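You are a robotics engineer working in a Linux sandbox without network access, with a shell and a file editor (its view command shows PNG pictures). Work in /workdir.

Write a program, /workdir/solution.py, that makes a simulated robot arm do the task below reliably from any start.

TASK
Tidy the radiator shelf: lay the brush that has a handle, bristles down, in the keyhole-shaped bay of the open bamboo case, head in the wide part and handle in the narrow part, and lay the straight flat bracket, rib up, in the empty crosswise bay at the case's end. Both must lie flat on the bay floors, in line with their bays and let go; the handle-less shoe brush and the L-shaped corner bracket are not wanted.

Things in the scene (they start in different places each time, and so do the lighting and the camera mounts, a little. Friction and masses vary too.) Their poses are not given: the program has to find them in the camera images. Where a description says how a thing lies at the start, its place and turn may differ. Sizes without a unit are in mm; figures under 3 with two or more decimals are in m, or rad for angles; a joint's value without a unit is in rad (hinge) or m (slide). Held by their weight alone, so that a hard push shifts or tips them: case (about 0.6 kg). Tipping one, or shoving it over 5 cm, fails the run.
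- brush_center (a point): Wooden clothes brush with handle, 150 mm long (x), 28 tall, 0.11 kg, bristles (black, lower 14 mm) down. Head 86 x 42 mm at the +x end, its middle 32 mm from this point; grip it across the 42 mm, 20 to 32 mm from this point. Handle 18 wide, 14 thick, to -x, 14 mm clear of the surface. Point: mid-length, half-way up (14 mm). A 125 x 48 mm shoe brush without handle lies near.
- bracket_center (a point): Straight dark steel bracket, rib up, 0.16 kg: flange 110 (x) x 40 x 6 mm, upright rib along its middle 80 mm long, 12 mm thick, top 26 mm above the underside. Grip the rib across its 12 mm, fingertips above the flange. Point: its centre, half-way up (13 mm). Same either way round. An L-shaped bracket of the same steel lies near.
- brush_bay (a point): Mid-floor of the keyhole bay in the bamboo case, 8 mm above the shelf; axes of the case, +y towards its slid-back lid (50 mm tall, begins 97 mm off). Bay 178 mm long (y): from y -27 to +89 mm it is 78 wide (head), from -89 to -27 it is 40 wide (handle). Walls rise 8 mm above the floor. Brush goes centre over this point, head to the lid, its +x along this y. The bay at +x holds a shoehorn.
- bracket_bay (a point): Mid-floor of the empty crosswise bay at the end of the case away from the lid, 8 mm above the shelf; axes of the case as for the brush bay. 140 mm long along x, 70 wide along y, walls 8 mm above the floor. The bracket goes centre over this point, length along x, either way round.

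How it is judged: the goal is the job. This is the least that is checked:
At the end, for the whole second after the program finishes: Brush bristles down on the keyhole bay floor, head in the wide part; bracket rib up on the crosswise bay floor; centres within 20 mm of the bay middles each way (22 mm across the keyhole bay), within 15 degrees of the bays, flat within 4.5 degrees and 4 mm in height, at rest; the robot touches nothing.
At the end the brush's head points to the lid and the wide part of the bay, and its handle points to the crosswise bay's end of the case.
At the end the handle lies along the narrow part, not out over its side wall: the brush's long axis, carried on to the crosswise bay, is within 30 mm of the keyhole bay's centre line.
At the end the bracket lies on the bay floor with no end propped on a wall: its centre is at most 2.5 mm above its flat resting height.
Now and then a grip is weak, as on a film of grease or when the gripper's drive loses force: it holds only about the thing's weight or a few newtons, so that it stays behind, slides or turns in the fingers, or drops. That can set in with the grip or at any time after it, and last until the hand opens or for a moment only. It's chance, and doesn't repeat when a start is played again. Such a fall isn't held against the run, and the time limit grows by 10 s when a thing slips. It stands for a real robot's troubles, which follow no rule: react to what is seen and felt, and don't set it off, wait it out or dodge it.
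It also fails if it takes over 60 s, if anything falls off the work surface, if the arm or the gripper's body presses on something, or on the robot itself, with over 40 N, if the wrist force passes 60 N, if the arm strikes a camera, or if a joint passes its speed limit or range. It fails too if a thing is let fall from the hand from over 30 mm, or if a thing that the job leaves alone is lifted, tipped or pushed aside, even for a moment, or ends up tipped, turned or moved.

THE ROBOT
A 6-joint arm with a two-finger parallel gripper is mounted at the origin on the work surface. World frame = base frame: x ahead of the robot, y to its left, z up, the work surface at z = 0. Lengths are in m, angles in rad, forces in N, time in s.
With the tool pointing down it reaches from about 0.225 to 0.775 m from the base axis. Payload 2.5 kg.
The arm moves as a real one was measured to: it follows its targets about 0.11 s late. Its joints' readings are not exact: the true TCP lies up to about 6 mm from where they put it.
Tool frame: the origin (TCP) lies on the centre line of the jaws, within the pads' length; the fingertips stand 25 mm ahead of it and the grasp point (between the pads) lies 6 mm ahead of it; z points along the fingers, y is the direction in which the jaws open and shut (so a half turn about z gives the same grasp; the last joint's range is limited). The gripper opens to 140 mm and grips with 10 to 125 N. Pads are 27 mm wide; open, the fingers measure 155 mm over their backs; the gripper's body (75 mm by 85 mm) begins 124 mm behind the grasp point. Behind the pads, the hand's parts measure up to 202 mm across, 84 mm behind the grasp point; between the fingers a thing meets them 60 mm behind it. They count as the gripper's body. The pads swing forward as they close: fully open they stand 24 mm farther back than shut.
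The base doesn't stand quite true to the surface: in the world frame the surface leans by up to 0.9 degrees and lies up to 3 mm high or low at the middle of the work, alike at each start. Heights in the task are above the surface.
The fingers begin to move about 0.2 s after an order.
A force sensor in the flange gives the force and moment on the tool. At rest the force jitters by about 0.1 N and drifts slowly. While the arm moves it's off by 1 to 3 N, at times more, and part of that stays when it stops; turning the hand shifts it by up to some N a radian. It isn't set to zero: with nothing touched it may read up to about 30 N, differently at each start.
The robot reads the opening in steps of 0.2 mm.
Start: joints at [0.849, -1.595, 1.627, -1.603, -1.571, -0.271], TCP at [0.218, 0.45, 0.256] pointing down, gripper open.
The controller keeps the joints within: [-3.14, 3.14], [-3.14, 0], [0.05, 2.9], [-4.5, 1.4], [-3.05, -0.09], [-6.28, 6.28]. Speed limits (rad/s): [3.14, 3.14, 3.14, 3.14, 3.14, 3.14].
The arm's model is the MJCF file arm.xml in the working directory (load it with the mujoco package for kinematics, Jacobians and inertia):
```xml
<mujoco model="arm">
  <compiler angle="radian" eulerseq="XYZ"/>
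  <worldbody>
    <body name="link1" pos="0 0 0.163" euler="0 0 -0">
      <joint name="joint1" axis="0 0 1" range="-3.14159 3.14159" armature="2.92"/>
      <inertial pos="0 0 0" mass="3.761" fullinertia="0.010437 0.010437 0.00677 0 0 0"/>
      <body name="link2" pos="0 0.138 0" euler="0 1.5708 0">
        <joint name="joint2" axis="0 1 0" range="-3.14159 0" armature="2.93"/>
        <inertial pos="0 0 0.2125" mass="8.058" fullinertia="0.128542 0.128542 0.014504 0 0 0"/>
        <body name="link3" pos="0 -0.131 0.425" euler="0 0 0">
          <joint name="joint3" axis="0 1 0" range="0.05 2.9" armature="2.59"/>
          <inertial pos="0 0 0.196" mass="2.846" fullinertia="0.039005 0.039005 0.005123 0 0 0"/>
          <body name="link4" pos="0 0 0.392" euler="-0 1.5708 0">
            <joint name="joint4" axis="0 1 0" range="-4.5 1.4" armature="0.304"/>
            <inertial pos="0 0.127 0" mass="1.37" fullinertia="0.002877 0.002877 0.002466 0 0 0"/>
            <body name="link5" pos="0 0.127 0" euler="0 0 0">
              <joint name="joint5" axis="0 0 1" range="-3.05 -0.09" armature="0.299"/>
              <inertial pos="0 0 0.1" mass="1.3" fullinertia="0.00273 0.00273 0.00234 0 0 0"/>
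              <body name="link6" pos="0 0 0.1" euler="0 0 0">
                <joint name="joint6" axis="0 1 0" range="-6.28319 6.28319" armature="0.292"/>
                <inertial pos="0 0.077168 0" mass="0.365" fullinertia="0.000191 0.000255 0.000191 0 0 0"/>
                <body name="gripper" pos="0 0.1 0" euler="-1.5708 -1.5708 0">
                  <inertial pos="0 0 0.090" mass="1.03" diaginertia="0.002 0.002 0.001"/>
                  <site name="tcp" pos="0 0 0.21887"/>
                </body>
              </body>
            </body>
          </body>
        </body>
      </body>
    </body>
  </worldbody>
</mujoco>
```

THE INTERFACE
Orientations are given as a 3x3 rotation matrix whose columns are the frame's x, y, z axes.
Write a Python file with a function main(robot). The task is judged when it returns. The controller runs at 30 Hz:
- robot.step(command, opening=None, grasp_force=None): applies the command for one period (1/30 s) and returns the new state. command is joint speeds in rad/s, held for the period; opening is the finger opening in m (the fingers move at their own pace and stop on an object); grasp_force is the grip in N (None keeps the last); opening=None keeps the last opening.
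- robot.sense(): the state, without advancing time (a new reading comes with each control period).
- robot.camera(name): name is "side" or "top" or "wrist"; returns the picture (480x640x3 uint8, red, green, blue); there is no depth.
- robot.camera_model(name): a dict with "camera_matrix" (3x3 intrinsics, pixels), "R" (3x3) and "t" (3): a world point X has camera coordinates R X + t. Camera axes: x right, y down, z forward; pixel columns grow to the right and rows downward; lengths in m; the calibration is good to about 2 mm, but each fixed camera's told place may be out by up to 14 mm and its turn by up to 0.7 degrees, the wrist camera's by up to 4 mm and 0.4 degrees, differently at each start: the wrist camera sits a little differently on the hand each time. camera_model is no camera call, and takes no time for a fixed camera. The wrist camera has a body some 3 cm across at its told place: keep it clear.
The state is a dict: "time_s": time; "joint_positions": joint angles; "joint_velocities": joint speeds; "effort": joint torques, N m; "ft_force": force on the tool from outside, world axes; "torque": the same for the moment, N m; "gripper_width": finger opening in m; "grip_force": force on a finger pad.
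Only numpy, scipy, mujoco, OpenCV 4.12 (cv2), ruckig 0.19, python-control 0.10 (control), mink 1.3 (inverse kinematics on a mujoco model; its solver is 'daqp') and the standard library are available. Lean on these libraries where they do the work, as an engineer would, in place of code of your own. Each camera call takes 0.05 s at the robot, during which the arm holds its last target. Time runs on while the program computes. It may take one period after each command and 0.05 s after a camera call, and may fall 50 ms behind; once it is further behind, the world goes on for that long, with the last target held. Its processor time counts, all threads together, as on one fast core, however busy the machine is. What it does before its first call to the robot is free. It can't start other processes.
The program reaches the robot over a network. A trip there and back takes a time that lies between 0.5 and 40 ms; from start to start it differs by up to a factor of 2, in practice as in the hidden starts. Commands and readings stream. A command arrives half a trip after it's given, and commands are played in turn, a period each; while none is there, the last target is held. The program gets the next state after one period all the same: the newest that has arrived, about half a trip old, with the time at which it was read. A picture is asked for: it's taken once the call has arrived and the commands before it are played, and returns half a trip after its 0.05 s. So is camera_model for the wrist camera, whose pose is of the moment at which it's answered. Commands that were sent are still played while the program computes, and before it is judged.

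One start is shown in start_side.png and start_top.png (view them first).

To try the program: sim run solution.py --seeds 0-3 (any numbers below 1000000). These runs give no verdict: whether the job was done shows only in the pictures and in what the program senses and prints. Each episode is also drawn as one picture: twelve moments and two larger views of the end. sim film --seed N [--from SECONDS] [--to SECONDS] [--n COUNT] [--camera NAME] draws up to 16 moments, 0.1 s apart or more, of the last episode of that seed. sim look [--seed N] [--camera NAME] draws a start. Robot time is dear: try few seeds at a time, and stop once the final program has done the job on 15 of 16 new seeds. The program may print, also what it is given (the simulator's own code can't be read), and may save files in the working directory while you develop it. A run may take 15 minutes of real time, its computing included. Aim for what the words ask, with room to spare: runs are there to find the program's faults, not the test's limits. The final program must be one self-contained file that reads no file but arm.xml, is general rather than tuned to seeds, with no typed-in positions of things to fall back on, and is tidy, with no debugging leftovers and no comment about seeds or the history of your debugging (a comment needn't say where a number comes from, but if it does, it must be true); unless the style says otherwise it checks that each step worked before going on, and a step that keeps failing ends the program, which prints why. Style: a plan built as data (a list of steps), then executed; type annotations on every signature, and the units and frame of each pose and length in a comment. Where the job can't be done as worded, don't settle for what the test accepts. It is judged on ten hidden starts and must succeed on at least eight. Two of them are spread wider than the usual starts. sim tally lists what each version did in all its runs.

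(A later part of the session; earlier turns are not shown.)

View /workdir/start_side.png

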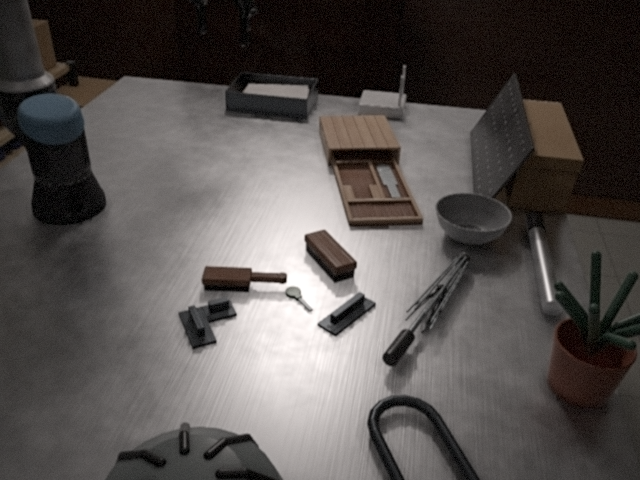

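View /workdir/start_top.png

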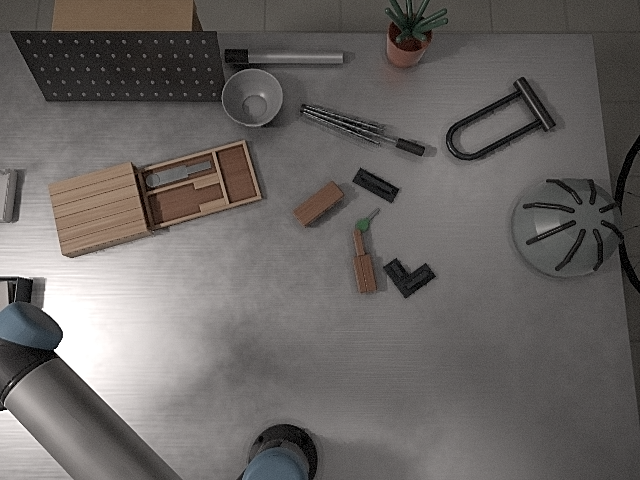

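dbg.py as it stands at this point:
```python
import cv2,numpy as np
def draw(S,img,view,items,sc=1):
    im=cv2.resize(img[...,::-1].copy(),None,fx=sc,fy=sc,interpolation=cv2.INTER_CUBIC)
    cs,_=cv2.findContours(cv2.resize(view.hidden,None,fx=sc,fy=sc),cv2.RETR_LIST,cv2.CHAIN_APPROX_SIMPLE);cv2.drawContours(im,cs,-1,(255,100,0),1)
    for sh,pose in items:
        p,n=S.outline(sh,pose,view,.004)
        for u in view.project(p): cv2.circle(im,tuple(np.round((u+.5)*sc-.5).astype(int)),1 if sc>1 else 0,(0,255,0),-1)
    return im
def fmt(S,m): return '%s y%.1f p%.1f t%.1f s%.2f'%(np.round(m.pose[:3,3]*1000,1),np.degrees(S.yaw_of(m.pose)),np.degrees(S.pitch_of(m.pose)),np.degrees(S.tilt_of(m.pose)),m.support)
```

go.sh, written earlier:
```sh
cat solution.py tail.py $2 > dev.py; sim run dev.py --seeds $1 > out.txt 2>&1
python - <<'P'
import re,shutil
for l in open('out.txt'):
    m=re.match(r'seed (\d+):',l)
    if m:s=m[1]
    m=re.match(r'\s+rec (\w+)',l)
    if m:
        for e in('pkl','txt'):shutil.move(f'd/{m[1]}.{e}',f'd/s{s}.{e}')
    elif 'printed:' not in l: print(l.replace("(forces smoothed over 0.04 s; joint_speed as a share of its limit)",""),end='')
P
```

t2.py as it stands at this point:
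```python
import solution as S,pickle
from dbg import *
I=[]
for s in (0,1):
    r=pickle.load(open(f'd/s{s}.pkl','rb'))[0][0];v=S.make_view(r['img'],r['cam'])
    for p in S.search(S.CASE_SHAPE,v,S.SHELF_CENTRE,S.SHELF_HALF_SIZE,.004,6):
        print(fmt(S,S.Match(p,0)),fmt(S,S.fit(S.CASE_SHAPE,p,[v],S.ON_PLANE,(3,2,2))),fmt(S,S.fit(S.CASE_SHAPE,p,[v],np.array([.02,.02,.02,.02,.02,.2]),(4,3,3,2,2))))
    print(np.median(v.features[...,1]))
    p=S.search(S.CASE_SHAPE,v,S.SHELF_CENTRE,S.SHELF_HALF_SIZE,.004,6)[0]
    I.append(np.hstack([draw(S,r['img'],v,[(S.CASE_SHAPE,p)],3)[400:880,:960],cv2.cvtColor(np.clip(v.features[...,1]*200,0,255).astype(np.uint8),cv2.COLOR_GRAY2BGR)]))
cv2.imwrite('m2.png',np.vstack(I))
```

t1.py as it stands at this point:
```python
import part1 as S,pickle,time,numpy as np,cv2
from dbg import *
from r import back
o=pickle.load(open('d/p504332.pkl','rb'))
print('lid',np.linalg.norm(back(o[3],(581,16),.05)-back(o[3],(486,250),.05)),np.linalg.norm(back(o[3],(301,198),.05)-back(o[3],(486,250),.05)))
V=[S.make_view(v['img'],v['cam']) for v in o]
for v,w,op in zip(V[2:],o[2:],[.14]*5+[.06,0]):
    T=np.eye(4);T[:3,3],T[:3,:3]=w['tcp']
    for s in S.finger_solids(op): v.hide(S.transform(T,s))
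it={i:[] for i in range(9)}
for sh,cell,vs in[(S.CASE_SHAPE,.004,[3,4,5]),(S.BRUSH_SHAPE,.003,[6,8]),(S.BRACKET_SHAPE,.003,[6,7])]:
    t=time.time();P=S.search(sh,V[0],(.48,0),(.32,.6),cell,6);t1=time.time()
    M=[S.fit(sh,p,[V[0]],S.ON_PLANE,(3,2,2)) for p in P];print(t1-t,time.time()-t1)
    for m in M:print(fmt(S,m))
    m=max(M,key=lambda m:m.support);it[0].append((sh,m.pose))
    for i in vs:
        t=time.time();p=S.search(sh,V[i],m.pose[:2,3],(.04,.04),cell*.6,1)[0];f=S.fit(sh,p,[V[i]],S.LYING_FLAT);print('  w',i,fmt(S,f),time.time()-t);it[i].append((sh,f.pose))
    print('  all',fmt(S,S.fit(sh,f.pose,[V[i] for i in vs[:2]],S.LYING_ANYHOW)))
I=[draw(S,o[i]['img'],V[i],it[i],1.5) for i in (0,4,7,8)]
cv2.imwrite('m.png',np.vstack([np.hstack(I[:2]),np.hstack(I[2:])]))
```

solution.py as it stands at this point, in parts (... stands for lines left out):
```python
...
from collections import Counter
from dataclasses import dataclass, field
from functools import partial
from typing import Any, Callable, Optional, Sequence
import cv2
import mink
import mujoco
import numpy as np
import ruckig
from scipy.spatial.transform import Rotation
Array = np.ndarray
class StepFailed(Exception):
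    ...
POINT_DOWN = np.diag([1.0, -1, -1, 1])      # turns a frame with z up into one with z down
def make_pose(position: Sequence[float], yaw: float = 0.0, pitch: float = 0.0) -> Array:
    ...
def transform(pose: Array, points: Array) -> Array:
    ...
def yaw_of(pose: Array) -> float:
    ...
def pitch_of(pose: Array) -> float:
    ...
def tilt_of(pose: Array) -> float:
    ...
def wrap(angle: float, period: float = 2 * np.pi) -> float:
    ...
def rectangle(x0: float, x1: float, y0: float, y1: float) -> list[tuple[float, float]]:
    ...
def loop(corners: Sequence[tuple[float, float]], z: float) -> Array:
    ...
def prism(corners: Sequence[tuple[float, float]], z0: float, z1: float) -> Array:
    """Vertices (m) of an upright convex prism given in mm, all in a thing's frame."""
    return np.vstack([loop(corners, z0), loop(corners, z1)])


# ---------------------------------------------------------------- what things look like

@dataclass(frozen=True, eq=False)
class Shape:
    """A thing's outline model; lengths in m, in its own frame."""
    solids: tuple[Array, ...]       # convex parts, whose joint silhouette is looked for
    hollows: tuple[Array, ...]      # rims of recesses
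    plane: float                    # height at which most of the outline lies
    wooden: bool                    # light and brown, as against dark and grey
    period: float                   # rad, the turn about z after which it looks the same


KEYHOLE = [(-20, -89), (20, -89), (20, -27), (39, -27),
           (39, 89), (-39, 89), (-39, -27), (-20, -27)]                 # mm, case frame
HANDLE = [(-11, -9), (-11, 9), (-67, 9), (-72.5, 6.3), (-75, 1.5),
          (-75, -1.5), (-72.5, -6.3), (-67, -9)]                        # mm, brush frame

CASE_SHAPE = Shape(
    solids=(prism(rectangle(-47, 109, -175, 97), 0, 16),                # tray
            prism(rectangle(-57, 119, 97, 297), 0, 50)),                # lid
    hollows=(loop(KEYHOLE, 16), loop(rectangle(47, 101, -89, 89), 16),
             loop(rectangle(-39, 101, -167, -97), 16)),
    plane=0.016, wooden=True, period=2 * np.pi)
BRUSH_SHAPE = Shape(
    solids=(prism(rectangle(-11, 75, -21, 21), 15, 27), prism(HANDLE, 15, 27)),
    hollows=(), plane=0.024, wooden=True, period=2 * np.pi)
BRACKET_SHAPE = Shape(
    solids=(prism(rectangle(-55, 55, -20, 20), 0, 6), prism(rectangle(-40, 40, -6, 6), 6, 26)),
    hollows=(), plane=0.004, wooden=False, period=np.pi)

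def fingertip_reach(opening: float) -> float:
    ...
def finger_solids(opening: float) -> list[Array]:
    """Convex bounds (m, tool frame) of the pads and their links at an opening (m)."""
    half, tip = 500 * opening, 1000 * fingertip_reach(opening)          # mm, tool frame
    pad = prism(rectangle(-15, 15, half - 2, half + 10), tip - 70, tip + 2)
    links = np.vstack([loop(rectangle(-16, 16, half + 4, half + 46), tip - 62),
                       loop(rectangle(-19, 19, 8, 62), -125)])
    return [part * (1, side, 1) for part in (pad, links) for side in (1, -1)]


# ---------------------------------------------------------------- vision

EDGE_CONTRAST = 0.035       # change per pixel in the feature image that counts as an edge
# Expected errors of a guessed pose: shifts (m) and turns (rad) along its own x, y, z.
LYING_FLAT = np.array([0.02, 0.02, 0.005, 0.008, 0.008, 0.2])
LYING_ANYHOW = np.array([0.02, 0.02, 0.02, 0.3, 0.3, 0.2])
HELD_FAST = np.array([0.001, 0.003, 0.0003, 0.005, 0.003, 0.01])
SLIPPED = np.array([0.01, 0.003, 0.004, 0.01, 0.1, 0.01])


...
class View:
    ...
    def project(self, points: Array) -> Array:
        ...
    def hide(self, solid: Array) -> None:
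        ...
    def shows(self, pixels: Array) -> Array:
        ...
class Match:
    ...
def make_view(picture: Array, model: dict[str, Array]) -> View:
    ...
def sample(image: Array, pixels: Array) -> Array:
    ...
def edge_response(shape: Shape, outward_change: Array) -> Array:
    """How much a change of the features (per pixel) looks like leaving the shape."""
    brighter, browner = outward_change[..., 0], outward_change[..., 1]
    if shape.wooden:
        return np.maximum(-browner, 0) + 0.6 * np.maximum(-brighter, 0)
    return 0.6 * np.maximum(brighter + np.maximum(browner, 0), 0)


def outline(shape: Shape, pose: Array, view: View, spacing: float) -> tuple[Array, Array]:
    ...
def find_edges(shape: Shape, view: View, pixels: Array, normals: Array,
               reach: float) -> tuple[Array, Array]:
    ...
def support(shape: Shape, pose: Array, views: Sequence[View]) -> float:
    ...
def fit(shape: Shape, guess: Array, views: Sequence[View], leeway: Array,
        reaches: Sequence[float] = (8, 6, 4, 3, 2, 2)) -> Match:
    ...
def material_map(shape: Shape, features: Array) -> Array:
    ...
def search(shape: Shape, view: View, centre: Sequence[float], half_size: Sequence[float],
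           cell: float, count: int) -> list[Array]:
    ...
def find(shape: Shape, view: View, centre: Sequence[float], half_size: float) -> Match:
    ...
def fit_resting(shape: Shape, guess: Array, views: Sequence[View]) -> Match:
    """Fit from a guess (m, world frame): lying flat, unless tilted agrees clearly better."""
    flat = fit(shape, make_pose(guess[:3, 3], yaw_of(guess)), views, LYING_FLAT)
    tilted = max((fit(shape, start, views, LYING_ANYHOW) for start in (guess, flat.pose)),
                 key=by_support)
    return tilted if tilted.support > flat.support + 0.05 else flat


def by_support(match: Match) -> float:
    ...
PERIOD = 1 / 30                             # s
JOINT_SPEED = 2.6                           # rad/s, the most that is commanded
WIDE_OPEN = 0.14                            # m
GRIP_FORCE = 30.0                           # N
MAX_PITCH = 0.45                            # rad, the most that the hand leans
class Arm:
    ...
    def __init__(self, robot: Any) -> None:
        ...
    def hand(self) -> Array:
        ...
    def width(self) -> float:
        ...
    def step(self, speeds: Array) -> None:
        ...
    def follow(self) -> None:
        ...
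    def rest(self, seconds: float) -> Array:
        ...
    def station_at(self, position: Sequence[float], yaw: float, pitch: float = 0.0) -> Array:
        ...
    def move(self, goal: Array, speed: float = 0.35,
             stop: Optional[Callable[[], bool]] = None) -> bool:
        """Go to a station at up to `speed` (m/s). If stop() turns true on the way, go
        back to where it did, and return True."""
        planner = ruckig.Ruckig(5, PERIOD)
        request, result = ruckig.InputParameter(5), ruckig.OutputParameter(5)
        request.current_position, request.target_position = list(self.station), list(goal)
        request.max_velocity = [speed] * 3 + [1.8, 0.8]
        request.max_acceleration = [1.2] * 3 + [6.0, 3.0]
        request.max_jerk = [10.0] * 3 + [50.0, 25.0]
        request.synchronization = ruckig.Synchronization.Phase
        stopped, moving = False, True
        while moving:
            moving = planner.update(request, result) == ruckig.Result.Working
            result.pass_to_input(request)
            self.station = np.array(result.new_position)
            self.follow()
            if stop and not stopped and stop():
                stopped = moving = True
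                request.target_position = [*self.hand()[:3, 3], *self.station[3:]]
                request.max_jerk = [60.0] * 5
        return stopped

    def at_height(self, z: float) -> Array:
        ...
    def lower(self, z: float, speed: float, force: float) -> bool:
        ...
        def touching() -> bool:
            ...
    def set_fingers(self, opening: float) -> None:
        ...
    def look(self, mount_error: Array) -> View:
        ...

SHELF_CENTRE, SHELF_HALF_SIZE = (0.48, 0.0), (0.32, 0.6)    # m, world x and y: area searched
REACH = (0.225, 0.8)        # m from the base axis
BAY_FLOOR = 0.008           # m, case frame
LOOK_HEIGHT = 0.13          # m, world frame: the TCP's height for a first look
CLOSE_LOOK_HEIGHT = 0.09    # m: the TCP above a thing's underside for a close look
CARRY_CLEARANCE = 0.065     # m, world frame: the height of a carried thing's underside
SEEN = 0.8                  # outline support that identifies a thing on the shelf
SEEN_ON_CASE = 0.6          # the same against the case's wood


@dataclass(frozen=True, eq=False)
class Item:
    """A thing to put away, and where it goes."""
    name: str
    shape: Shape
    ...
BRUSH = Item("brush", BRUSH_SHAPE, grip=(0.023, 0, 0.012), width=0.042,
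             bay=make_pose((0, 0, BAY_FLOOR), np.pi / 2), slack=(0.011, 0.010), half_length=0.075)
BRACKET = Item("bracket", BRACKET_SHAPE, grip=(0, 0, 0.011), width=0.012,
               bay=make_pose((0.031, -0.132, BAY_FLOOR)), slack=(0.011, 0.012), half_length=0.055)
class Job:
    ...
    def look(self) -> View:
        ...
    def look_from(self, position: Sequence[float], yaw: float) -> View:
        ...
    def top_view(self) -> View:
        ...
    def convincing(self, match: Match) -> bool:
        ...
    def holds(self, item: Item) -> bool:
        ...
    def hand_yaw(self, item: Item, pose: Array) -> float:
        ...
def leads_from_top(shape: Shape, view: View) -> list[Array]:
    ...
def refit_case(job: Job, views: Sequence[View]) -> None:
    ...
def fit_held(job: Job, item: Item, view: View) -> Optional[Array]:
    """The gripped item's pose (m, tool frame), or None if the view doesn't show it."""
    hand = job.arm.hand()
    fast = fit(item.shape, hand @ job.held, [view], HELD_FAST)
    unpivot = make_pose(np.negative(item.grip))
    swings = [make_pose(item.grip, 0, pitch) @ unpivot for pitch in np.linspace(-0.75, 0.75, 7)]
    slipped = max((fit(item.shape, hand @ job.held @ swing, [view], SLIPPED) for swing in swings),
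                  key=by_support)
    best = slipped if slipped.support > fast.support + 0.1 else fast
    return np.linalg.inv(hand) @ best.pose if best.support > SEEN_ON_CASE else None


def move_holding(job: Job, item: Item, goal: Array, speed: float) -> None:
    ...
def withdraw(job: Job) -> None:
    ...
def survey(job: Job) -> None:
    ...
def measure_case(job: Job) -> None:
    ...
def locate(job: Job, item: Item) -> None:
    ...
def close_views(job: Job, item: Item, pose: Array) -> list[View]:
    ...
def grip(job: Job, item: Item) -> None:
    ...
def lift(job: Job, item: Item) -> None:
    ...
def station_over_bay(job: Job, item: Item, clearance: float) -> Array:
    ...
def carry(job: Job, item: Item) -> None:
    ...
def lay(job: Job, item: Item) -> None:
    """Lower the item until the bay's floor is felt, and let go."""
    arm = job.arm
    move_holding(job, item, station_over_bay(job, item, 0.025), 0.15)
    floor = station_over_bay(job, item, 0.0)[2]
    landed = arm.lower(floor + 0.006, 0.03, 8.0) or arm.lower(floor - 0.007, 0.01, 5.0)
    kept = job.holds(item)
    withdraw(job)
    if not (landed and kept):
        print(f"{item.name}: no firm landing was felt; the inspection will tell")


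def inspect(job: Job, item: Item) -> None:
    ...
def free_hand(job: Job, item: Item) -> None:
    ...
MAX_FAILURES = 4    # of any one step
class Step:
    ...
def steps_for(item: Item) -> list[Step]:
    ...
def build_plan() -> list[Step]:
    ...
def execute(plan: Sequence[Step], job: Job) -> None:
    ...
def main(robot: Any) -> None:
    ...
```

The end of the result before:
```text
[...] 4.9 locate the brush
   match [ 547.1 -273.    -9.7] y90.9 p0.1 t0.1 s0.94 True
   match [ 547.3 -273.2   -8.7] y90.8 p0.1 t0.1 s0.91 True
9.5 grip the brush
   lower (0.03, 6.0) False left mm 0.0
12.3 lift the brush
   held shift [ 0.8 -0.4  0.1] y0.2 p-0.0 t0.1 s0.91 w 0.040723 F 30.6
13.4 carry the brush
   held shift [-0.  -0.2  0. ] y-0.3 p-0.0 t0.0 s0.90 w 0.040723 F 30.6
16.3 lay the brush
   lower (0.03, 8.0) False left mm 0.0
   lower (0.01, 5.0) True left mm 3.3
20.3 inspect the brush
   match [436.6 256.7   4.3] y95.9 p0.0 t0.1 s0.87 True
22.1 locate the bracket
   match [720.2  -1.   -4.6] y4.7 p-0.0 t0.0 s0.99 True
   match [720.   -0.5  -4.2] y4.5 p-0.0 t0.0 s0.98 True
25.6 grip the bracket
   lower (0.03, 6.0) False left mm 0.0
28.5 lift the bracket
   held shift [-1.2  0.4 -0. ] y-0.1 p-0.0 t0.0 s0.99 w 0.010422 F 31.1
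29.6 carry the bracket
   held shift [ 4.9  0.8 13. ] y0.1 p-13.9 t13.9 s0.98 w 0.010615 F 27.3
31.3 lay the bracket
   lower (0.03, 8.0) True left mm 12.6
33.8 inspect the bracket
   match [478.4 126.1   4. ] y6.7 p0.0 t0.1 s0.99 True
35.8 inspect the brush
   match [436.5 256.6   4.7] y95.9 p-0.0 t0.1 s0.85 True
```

```bash
cd /workdir; cat > zoom.py <<'E'
import sys,pickle,solution as S
from dbg import *
I=[]
for a in sys.argv[1:]:
    s,i=map(int,a.split(':'));r=pickle.load(open(f'd/s{s}.pkl','rb'))[0][i]
    v=S.make_view(r['img'],r['cam']);v.pose=r['pose'];v.hidden=r['hidden']*0
    im=draw(S,cv2.convertScaleAbs(r['img'],alpha=1.4),v,[(getattr(S,n+'_SHAPE'),f[0]) for n,f in r['fits'].items() if n!='CASE'],2.5)[260:1060,500:1100].copy()
    cv2.putText(im,a+' '+r['step'],(5,22),0,.7,(0,255,255),2);I.append(im)
while len(I)%3:I.append(I[0]*0)
cv2.imwrite('m.jpg',np.vstack([np.hstack(I[i:i+3]) for i in range(0,len(I),3)]))
E
python zoom.py 22:13 22:14 18:7 1:18 15:15 22:5
python -c "
import pickle,numpy as np
np.set_printoptions(precision=4,suppress=True,linewidth=150)
T=pickle.load(open('d/s22.pkl','rb'))[1];print(T[(T[:,0]>29.5)&(T[:,0]<33.6)][::3][:,[0,1,2,3,4,5,8,10]])
T=pickle.load(open('d/s15.pkl','rb'))[1];print(T[(T[:,0]>12.8)&(T[:,0]<14.2)][::2][:,[0,1,2,3,4,5,8,10]])"
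```

View /workdir/m.jpg

```text
[[ 29.5333  -6.0681 -13.0153 -27.9948   0.0104  31.1396   0.101   -0.0004]
 [ 29.6917  -6.1193 -13.2734 -27.7668   0.0104  31.1265   0.101   -0.0004]
 [ 29.7917  -5.9069 -13.0781 -27.8347   0.0104  31.1274   0.101   -0.0004]
 [ 29.8917  -4.4225 -14.1712 -27.2573   0.0104  31.1268   0.101   -0.0004]
 [ 29.9917  -4.918  -13.2145 -26.704    0.0104  31.1271   0.101   -0.0003]
 [ 30.0917  -5.3623 -13.4249 -26.5555   0.0104  31.1276   0.101   -0.0003]
 [ 30.1917  -5.4578 -12.9505 -25.2573   0.0106  27.5425   0.101   -0.0003]
 [ 30.2917  -5.2551 -12.7433 -28.3026   0.0106  27.3532   0.101   -0.0002]
 [ 30.3917  -6.3244 -13.1335 -26.5167   0.0106  27.3428   0.101   -0.0002]
 [ 30.4917  -5.5095 -13.8418 -26.866    0.0106  27.3415   0.101   -0.0002]
 [ 30.5917  -5.4991 -13.3406 -26.8746   0.0106  27.3422   0.101   -0.0001]
 [ 30.6917  -5.5058 -12.8817 -27.2664   0.0106  27.3424   0.101   -0.0001]
 [ 30.7917  -7.252  -12.8659 -27.0724   0.0106  27.3426   0.101   -0.0001]
 [ 30.8917  -7.5208 -12.0662 -27.0997   0.0106  27.3429   0.101   -0.0001]
 [ 30.9917  -6.85   -12.3734 -26.7443   0.0106  27.3431   0.101   -0.0001]
 [ 31.0917  -5.4973 -13.138  -27.208    0.0106  27.3433   0.101   -0.0001]
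 [ 31.1917  -5.7666 -13.1254 -27.1831   0.0106  27.3433   0.101   -0.0001]
 [ 31.4     -5.7362 -13.2078 -27.39     0.0106  27.3437   0.101    0.0001]
 [ 31.5     -5.8302 -13.3644 -26.4363   0.0106  27.3452   0.099    0.0098]
 [ 31.6     -6.3345 -12.9031 -25.4971   0.0106  27.3831   0.0916   0.0468]
 [ 31.7     -7.3385 -12.5636 -25.7457   0.0106  27.3932   0.0791   0.1092]
 [ 31.8     -6.6739 -12.8641 -26.3067   0.0106  27.3696   0.0658   0.1759]
 [ 31.9     -6.4023 -12.9073 -27.0881   0.0106  27.3462   0.0564   0.2228]
 [ 32.      -6.1166 -12.9436 -27.7154   0.0106  27.3411   0.0528   0.2405]
 [ 32.1     -5.9781 -12.3431 -27.156    0.0106  27.3444   0.0526   0.2418]
 [ 32.2     -6.6769 -12.964  -26.5796   0.0106  27.3473   0.0526   0.2418]
 [ 32.3     -6.8225 -13.0502 -26.2354   0.0106  27.3479   0.0526   0.2418]
 [ 32.4     -6.6141 -13.1943 -26.2916   0.0106  27.3491   0.0512   0.2418]
 [ 32.5     -6.9413 -12.6939 -25.574    0.0106  27.3488   0.0482   0.2418]
 [ 32.6     -6.7125 -13.1402 -25.746    0.0106  25.9256   0.0452   0.2418]
 [ 32.7     -9.647  -13.4332 -14.3658   0.0102  32.781    0.0426   0.2418]
 [ 32.8     -9.1321 -12.9253 -15.3183   0.0102  32.845    0.0451   0.2418]
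 [ 32.9     -7.1567 -12.4802 -26.3587   0.0102  31.843    0.0462   0.2418]
 [ 33.      -6.3169 -12.8374 -26.628    0.0102  31.8439   0.0462   0.2418]
 [ 33.1     -6.4956 -12.8605 -24.9615   0.016    0.       0.0462   0.2418]
 [ 33.2     -6.7797 -12.9627 -24.7531   0.0222   0.       0.0462   0.2418]
 [ 33.3     -6.3061 -12.8931 -24.6368   0.0222   0.       0.0463   0.2418]
 [ 33.4     -6.0935 -13.2896 -25.5601   0.0222   0.       0.0501   0.2418]
 [ 33.5     -6.118  -12.8405 -26.5424   0.0222   0.       0.0642   0.2418]]
[[12.8083 -4.0083 -2.2009  6.3887  0.0581  0.      0.03    0.0033]
 [12.875  -4.029  -2.6981  6.5646  0.0581  0.      0.03    0.0033]
 [12.9417 -4.3237 -2.4912  7.002   0.0581  0.      0.03    0.0033]
 [13.0083 -4.2211 -2.3477  7.1383  0.0581  0.      0.03    0.0033]
 [13.075  -3.8457 -2.0541  7.2447  0.054   0.      0.03    0.0033]
 [13.1417 -3.3864 -5.7081 10.2754  0.0405 30.7049  0.03    0.0033]
 [13.2083 -3.9684 -2.6503  9.3451  0.0405 30.9572  0.03    0.0033]
 [13.275  -4.1564 -2.626   9.1275  0.0405 30.9593  0.0301  0.0033]
 [13.3417 -4.0146 -3.0201  7.3483  0.0405 30.7876  0.0317  0.0033]
 [13.4083 -4.3053 -2.068   5.3707  0.0417  8.1726  0.0371  0.0033]
 [13.475  -3.9693 -2.297   4.6822  0.0417  6.584   0.0449  0.0033]
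 [13.5417 -4.6578 -2.3882  4.6145  0.0417  5.6648  0.0529  0.0033]
 [13.6083 -4.1617 -3.2342  5.0938  0.0415  0.3929  0.0609  0.0033]
 [13.675  -3.9349 -2.4394  5.4729  0.0158  0.      0.0685  0.0033]
 [13.7417 -3.7704 -2.5845  6.1891  0.0004  0.      0.072   0.0033]
 [13.8083 -3.8801 -3.0584  7.6927  0.      0.      0.0701  0.0033]
 [13.875  -4.3069 -2.1039  7.6467  0.      0.      0.0633  0.0033]
 [13.9417 -4.262  -1.8138  7.5482  0.      0.      0.0555  0.0033]
 [14.0083 -4.0438 -2.2108  6.4022  0.      0.      0.0519  0.0033]
 [14.075  -4.4229 -2.238   5.8611  0.      0.      0.0518  0.0033]
 [14.1417 -4.1315 -2.5496  5.8641  0.      0.      0.0518  0.0033]]
```

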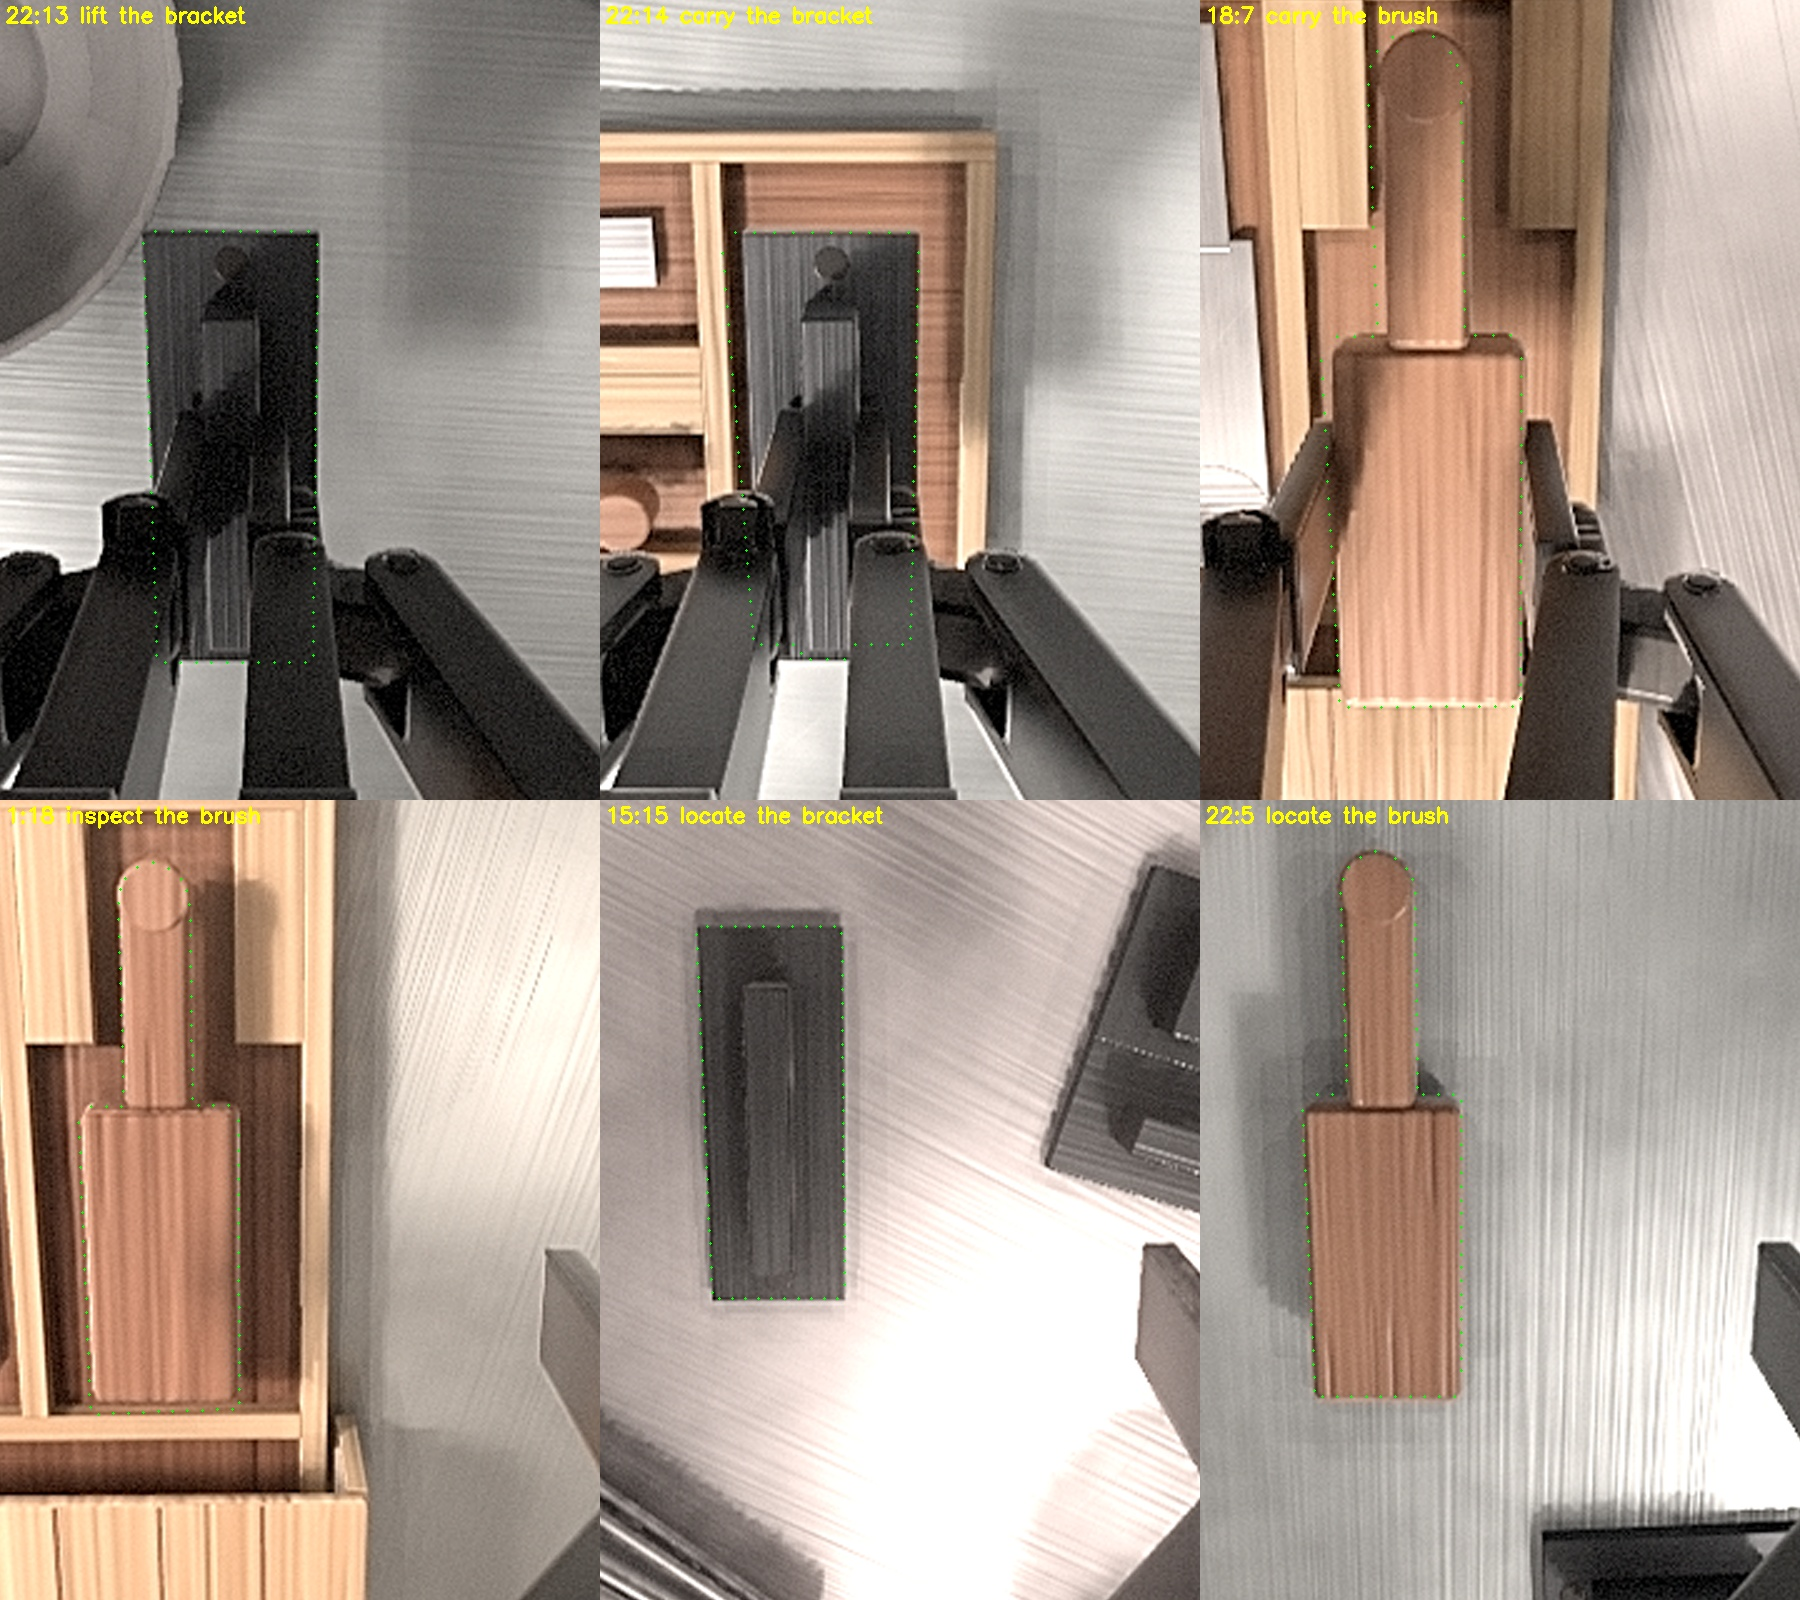

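```bash
cd /workdir; python - <<'E'
import pickle,numpy as np,cv2
o=pickle.load(open('d/p504332.pkl','rb'))
P=[v['cam']['camera_matrix']@np.c_[v['cam']['R'],v['cam']['t']] for v in o[:2]]
X=cv2.triangulatePoints(P[0],P[1],np.array([[252.],[97]]),np.array([[474.],[212]]));print('start pics',X[:3,0]/X[3])
cv2.imwrite('m.jpg',np.hstack([o[0]['img'],o[1]['img']])[...,::-1])
s=open('solution.py').read()
def R(a,b):
    global s
    assert s.count(a)==1,a
    s=s.replace(a,b)
R("0.6 * np.maximum(brighter + np.maximum(browner, 0), 0)","0.6 * (np.maximum(brighter, 0) + np.maximum(browner, 0))")
R("""HANDLE = [(-11, -9), (-11, 9), (-67, 9), (-72.5, 6.3), (-75, 1.5),
          (-75, -1.5), (-72.5, -6.3), (-67, -9)]                        # mm, brush frame
""","""# The brush's wood, a little under size for its rounded edges.
HEAD = rectangle(-10.6, 74.4, -20.6, 20.6)                              # mm, brush frame
HANDLE = [(-10, -8.7), (-10, 8.7), (-66.5, 8.7), (-72, 6.1), (-74.4, 1.5),
          (-74.4, -1.5), (-72, -6.1), (-66.5, -8.7)]                    # mm, brush frame
""")
R("prism(rectangle(-11, 75, -21, 21), 15, 27)","prism(HEAD, 15, 27)")
R("half - 2, half + 10","half + 0.5, half + 10")
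R("""    tilted = max((fit""","""    if flat.support > SEEN:
        return flat
    tilted = max((fit""")
R("flat.support + 0.05","flat.support + 0.1")
R("""SEEN = 0.8                  # outline support that identifies a thing on the shelf
SEEN_ON_CASE = 0.6          # the same against the case's wood
""","")
R("# Expected errors of","""SEEN = 0.8                  # outline support that identifies a thing on the shelf
SEEN_ON_CASE = 0.65         # the same against the case's wood
# Expected errors of""")
R("""    best = slipped if slipped.support > fast.support + 0.1 else fast
""","""    rise = (slipped.pose - fast.pose)[2] @ (*item.grip, 1)      # m; things don't slip upwards
    best = slipped if slipped.support > fast.support + 0.15 and rise < 0.003 else fast
""")
R("""                request.target_position = [*self.hand()[:3, 3], *self.station[3:]]
""","""                x, y, z = self.hand()[:3, 3]
                request.target_position = [x, y, max(z, self.station[2]), *self.station[3:]]
""")
R("back to where it did, and return True.","back (never down) to where it did, and return True.")
R("station_over_bay(job, item, 0.025)","station_over_bay(job, item, 0.028)")
open('solution.py','w').write(s)
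E
cat > inj.py <<'E'

_m2=main
class _R:
    def __init__(s,r):
        s.r=r;s.n=0;s.done=set();s.rng=np.random.default_rng(int(abs(r.camera_model('top')['t'][0])*1e6));s.d={k:s.rng.uniform(.01,.2) for k in('brush','bracket')}
    def __getattr__(s,k):return getattr(s.r,k)
    def step(s,c,o,f):
        if _cur[0].startswith('carry') and _cur[0] not in s.done:
            it=BRUSH if 'brush' in _cur[0] else BRACKET;j=_job[0]
            if np.linalg.norm(j.arm.station[:2]-transform(j.case@it.bay,np.array(it.grip))[:2])<s.d[it.name]+.03:
                s.done.add(_cur[0]);s.n=6;s.w=it.width+.004;print('inject',it.name,round(s.d[it.name],3))
        if s.n:s.n-=1;o=s.w
        return s.r.step(c,o,f)
def main(robot):_m2(_R(robot))
E
sh go.sh 2-5 inj.py; for s in 2 3 4 5; do echo == $s; grep -v lower d/s$s.txt; done
```

View /workdir/m.jpg

```text
start pics [0.83282277 0.0604448  0.08513226]
seed 2: stopped at 60.00 s: out of time (60.0 s, 2.65 s of it while the program computed)
  peaks : {'wrist_N': 9.81, 'joint_speed': 0.74}
    inject brush 0.148
    15.2 s: 'carry the brush' failed: it slipped out of the fingers
    brush is in its bay: 1.7 mm along, -0.2 mm across, 0.8 mm up, turned -0.1 deg, tilted 0.6 deg
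    inject bracket 0.071
    39.9 s: 'carry the bracket' failed: it slipped out of the fingers
    43.7 s: 'locate the bracket' failed: the wrist camera doesn't show it lying the right way up
    58.6 s: 'locate the bracket' failed: the wrist camera doesn't show it lying the right way up
seed 3: ran (57.35 s, 2.26 s of it while the program computed)
  peaks : {'wrist_N': 13.44, 'joint_speed': 0.68}
    inject brush 0.172
    15.1 s: 'carry the brush' failed: it slipped out of the fingers
    brush is in its bay: 2.7 mm along, 0.0 mm across, 1.1 mm up, turned 0.0 deg, tilted 1.0 deg
    inject bracket 0.168
    39.0 s: 'carry the bracket' failed: it slipped out of the fingers
    bracket is in its bay: 0.9 mm along, -0.8 mm across, -2.1 mm up, turned -0.2 deg, tilted 0.5 deg
    brush is in its bay: 2.6 mm along, 0.0 mm across, 1.2 mm up, turned -0.0 deg, tilted 0.9 deg
    The brush and the bracket are put away.
seed 4: ran (56.22 s, 2.34 s of it while the program computed)
  peaks : {'wrist_N': 14.17, 'joint_speed': 0.73}
    inject brush 0.04
    16.3 s: 'carry the brush' failed: it slipped out of the fingers
    brush is in its bay: 1.0 mm along, -0.4 mm across, 1.1 mm up, turned -0.1 deg, tilted 0.6 deg
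    inject bracket 0.038
    38.4 s: 'carry the bracket' failed: it slipped out of the fingers
    bracket is in its bay: 1.0 mm along, -0.9 mm across, -1.5 mm up, turned 0.2 deg, tilted 0.6 deg
    brush is in its bay: 1.0 mm along, -0.4 mm across, 1.2 mm up, turned -0.1 deg, tilted 0.6 deg
    The brush and the bracket are put away.
seed 5: stopped at 60.00 s: out of time (60.0 s, 2.83 s of it while the program computed)
  peaks : {'wrist_N': 13.37, 'joint_speed': 0.57}
    inject brush 0.028
    17.3 s: 'lay the brush' failed: it slipped out of the fingers
    30.9 s: 'inspect the brush' failed: it lies off its place: -0.4 mm along, 3.4 mm across, 7.9 mm up, turned 0.2 deg, tilted 11.8 deg
    43.5 s: 'inspect the brush' failed: it lies off its place: -6.0 mm along, 1.2 mm across, 32.3 mm up, turned -0.8 deg, tilted 0.5 deg
    brush is in its bay: 0.9 mm along, -0.1 mm across, 1.8 mm up, turned -0.2 deg, tilted 0.4 deg
seed 2 drawn, picture: /workdir/pics/film_15_2.png
seed 3 drawn, picture: /workdir/pics/film_15_3.png
seed 4 drawn, picture: /workdir/pics/film_15_4.png
seed 5 drawn, picture: /workdir/pics/film_15_5.png
4 run
== 2
0.0 survey the shelf
0.1 measure the case
   mount [ 1.6 -2.3  0. ] [544.7 218.7  -3.1] y-13.7 p-0.0 t0.1 s0.92
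5.3 locate the brush
   match [ 680.4 -143.     4. ] y101.7 p6.4 t6.4 s0.99 True
   match [ 679.7 -140.4   -3.3] y101.7 p0.1 t0.1 s0.98 True
9.2 grip the brush
12.1 lift the brush
   held shift [ 0.5 -0.4  0. ] y-0.1 p0.0 t0.0 s0.94 w 0.040530000000000004 F 30.5
13.2 carry the brush
15.2 free the hand of the brush
16.1 locate the brush
   match [603.3 101.4   9.4] y89.1 p-0.1 t0.1 s0.88 True
   match [601.6  99.3  13.5] y88.2 p0.6 t0.6 s0.85 True
18.9 grip the brush
21.7 lift the brush
   held shift [ 0.6 -0.6 -0.1] y0.0 p0.0 t0.1 s0.93 w 0.040530000000000004 F 30.3
22.7 carry the brush
   held shift [-0.3  0.1 -0.1] y-0.1 p0.1 t0.1 s0.90 w 0.040530000000000004 F 30.3
23.9 lay the brush
27.3 inspect the brush
   match [546.2 220.6   5.9] y76.2 p-0.3 t0.3 s0.91 True
29.0 locate the bracket
   match [ 373.4 -384.1   -8.4] y12.0 p-0.1 t0.1 s0.99 True
   match [ 373.  -383.8   -7.6] y12.0 p-0.1 t0.1 s0.98 True
33.5 grip the bracket
36.4 lift the bracket
   held shift [ 0.6 -1.  -0. ] y-0.2 p-0.0 t0.0 s0.99 w 0.010422 F 31.4
37.5 carry the bracket
39.9 free the hand of the bracket
40.8 locate the bracket
   match [519.3  -9.4 -46.5] y162.8 p-5.4 t19.6 s0.92 True
   match [519.5 -10.7 -58.8] y164.5 p-0.0 t0.0 s0.52 False
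43.7 free the hand of the bracket
44.3 locate the bracket
   match [584.6 126.  -32.9] y72.4 p-23.7 t25.3 s0.85 True
   match [587.  135.1 -18.7] y72.0 p-22.4 t22.8 s0.55 False
   match [290.9 573.4  19.2] y0.6 p0.6 t4.0 s0.67 False
   match [505.8  23.3  12.4] y163.2 p17.1 t25.3 s0.87 True
   match [518.3  20.7  26.9] y164.7 p4.4 t10.5 s0.71 False
58.6 free the hand of the bracket
58.7 locate the bracket
== 3
0.0 survey the shelf
0.1 measure the case
   mount [ 0.4 -0.8  0. ] [478.5 253.4  -0.5] y3.4 p-0.2 t0.2 s0.94
5.0 locate the brush
   match [ 556.  -114.    -1.5] y99.4 p0.1 t0.1 s0.97 True
   match [ 556.2 -113.8   -2.2] y99.4 p0.0 t0.1 s0.96 True
9.1 grip the brush
11.9 lift the brush
   held shift [ 0.6 -0.1  0.1] y0.1 p-0.0 t0.1 s0.95 w 0.040530000000000004 F 30.7
13.0 carry the brush
15.1 free the hand of the brush
15.9 locate the brush
   match [522.1 102.6  13.4] y65.5 p-0.1 t0.1 s0.94 True
   match [521.3 102.2  11.2] y65.6 p-0.5 t0.5 s0.82 True
18.8 grip the brush
21.6 lift the brush
   held shift [0.3 0.  0.1] y-0.4 p-0.1 t0.1 s0.93 w 0.040530000000000004 F 30.6
22.6 carry the brush
   held shift [-0.3 -0.1  0.1] y-0.2 p-0.1 t0.1 s0.92 w 0.040530000000000004 F 30.6
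23.9 lay the brush
27.2 inspect the brush
   match [478.5 256.7   8.4] y93.5 p-0.2 t0.3 s0.91 True
29.0 locate the bracket
   match [ 429.5 -209.5   -3.8] y134.4 p-0.0 t0.0 s1.00 True
   match [ 429.6 -209.    -3.4] y134.4 p-0.0 t0.0 s0.99 True
33.1 grip the bracket
36.0 lift the bracket
   held shift [ 0.8 -0.1 -0.1] y0.1 p0.0 t0.0 s1.00 w 0.010229 F 30.5
37.1 carry the bracket
39.0 free the hand of the bracket
39.8 locate the bracket
   match [485.4   0.3  -3.1] y167.5 p-0.1 t0.1 s0.98 True
   match [484.9   0.7  -3.3] y167.4 p-0.0 t0.0 s0.98 True
42.5 grip the bracket
45.4 lift the bracket
   held shift [ 1.1  0.  -0. ] y-0.1 p-0.0 t0.0 s1.00 w 0.010229 F 30.5
46.5 carry the bracket
   held shift [-0.1 -0.4  0.1] y0.3 p0.0 t0.0 s0.97 w 0.010229 F 30.5
47.7 lay the bracket
51.6 inspect the bracket
   match [516.7 122.4   5.1] y3.2 p0.0 t0.0 s0.98 True
53.4 inspect the brush
   match [478.5 256.5   8.7] y93.4 p-0.1 t0.2 s0.90 True
== 4
0.0 survey the shelf
0.1 measure the case
   mount [ 0. -1.  0.] [608.1 129.9  -5.4] y-13.7 p-0.0 t0.2 s0.92
5.4 locate the brush
   match [ 522.2 -348.4    0.3] y25.4 p6.6 t7.1 s0.95 True
   match [ 523.4 -347.5   -7.3] y26.1 p-0.1 t0.2 s0.95 True
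9.8 grip the brush
12.6 lift the brush
   held shift [-0.3  0.1 -0. ] y0.2 p0.0 t0.1 s0.96 w 0.040530000000000004 F 30.8
13.8 carry the brush
16.3 free the hand of the brush
17.1 locate the brush
   match [608.6 130.7   5.8] y70.6 p0.0 t0.0 s0.98 True
   match [608.9 131.1   4. ] y70.6 p-0.1 t0.2 s0.95 True
19.8 grip the brush
22.7 lift the brush
   held shift [-0.8 -0.2 -0.1] y0.3 p0.0 t0.1 s0.88 w 0.040530000000000004 F 30.4
23.7 carry the brush
   held shift [-0.  -0.  -0.1] y-0.0 p0.0 t0.0 s0.93 w 0.040530000000000004 F 30.4
24.4 lay the brush
28.1 inspect the brush
   match [608.9 130.8   3.5] y76.3 p-0.2 t0.2 s0.95 True
29.9 locate the bracket
   match [ 605.9 -137.5   -2.6] y156.9 p-0.1 t0.1 s0.96 True
   match [ 603.8 -136.2   -8. ] y156.7 p0.0 t0.0 s0.98 True
33.3 grip the bracket
36.2 lift the bracket
   held shift [ 0.6 -0.1 -0. ] y-0.0 p-0.0 t0.0 s1.00 w 0.010422 F 29.7
37.4 carry the bracket
38.4 free the hand of the bracket
39.2 locate the bracket
   match [611.3  -8.6  -0.1] y160.1 p-0.1 t0.1 s0.99 True
   match [612.2  -8.5   1.4] y159.8 p-0.2 t0.2 s0.97 True
41.9 grip the bracket
44.8 lift the bracket
   held shift [ 1.8 -0.2 -0. ] y-0.0 p0.0 t0.0 s0.97 w 0.010422 F 30.6
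45.9 carry the bracket
   held shift [-0.  -0.3  0. ] y0.1 p0.0 t0.0 s0.97 w 0.010422 F 30.6
46.6 lay the bracket
50.4 inspect the bracket
   match [606.   -6.6   0.9] y-13.5 p0.1 t0.1 s0.97 True
52.2 inspect the brush
   match [608.9 130.9   3.8] y76.2 p-0.2 t0.2 s0.96 True
== 5
0.0 survey the shelf
0.1 measure the case
   mount [-2.6 -2.3  0. ] [476.7 313.6  -4.3] y-6.9 p-0.0 t0.1 s0.88
5.1 locate the brush
   match [ 611.6 -295.8   -4.9] y11.0 p0.1 t0.1 s0.94 True
   match [ 611.1 -295.8   -6. ] y11.0 p-0.2 t0.2 s0.95 True
9.9 grip the brush
12.7 lift the brush
   held shift [0.  0.  0.1] y-0.1 p-0.0 t0.0 s0.92 w 0.040530000000000004 F 30.7
13.8 carry the brush
   held shift [-0.5 -0.7 -0. ] y-0.5 p-0.0 t0.0 s0.76 w 0.0 F 0.0
17.1 lay the brush
17.3 free the hand of the brush
18.1 locate the brush
   match [491.4 320.    6.9] y93.2 p0.0 t0.1 s0.91 True
   match [492.  319.6   6.4] y93.1 p-0.1 t0.1 s0.89 True
20.8 grip the brush
23.7 lift the brush
   held shift [-0.4 -0.5 -0.2] y-0.2 p0.1 t0.1 s0.85 w 0.040530000000000004 F 30.2
24.7 carry the brush
   held shift [-0.  -0.1 -0.1] y0.0 p0.1 t0.1 s0.86 w 0.040530000000000004 F 30.2
25.6 lay the brush
29.1 inspect the brush
   match [473.6 314.1  11.7] y83.3 p2.6 t11.5 s0.93 True
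30.9 free the hand of the brush
31.2 locate the brush
   match [476.9 314.7  10.6] y82.8 p-0.0 t0.2 s0.96 True
   match [477.6 314.6   7.9] y83.1 p0.1 t0.2 s0.82 True
34.0 grip the brush
36.8 lift the brush
   held shift [-0.4 -0.6 -0.1] y-0.2 p0.0 t0.0 s0.90 w 0.040530000000000004 F 30.1
37.8 carry the brush
   held shift [-0.  -0.  -0.1] y0.1 p0.0 t0.0 s0.85 w 0.040530000000000004 F 30.1
38.3 lay the brush
41.8 inspect the brush
   match [474.9 308.2  36.1] y82.3 p0.1 t0.2 s0.82 True
43.5 free the hand of the brush
44.0 locate the brush
   match [477.  314.3   7. ] y82.6 p0.1 t0.1 s0.94 True
   match [477.4 314.3   6.5] y82.8 p-0.0 t0.1 s0.83 True
46.7 grip the brush
49.6 lift the brush
   held shift [-0.3 -0.6 -0.1] y-0.2 p0.0 t0.0 s0.91 w 0.040530000000000004 F 30.3
50.6 carry the brush
   held shift [-0.  -0.1 -0.1] y-0.0 p0.0 t0.0 s0.88 w 0.040530000000000004 F 30.3
51.1 lay the brush
54.7 inspect the brush
   match [477.2 314.8   5.5] y82.8 p-0.1 t0.1 s0.85 True
56.4 locate the bracket
   match [ 405.7 -187.3   -7.7] y57.7 p0.1 t0.1 s1.00 True
```

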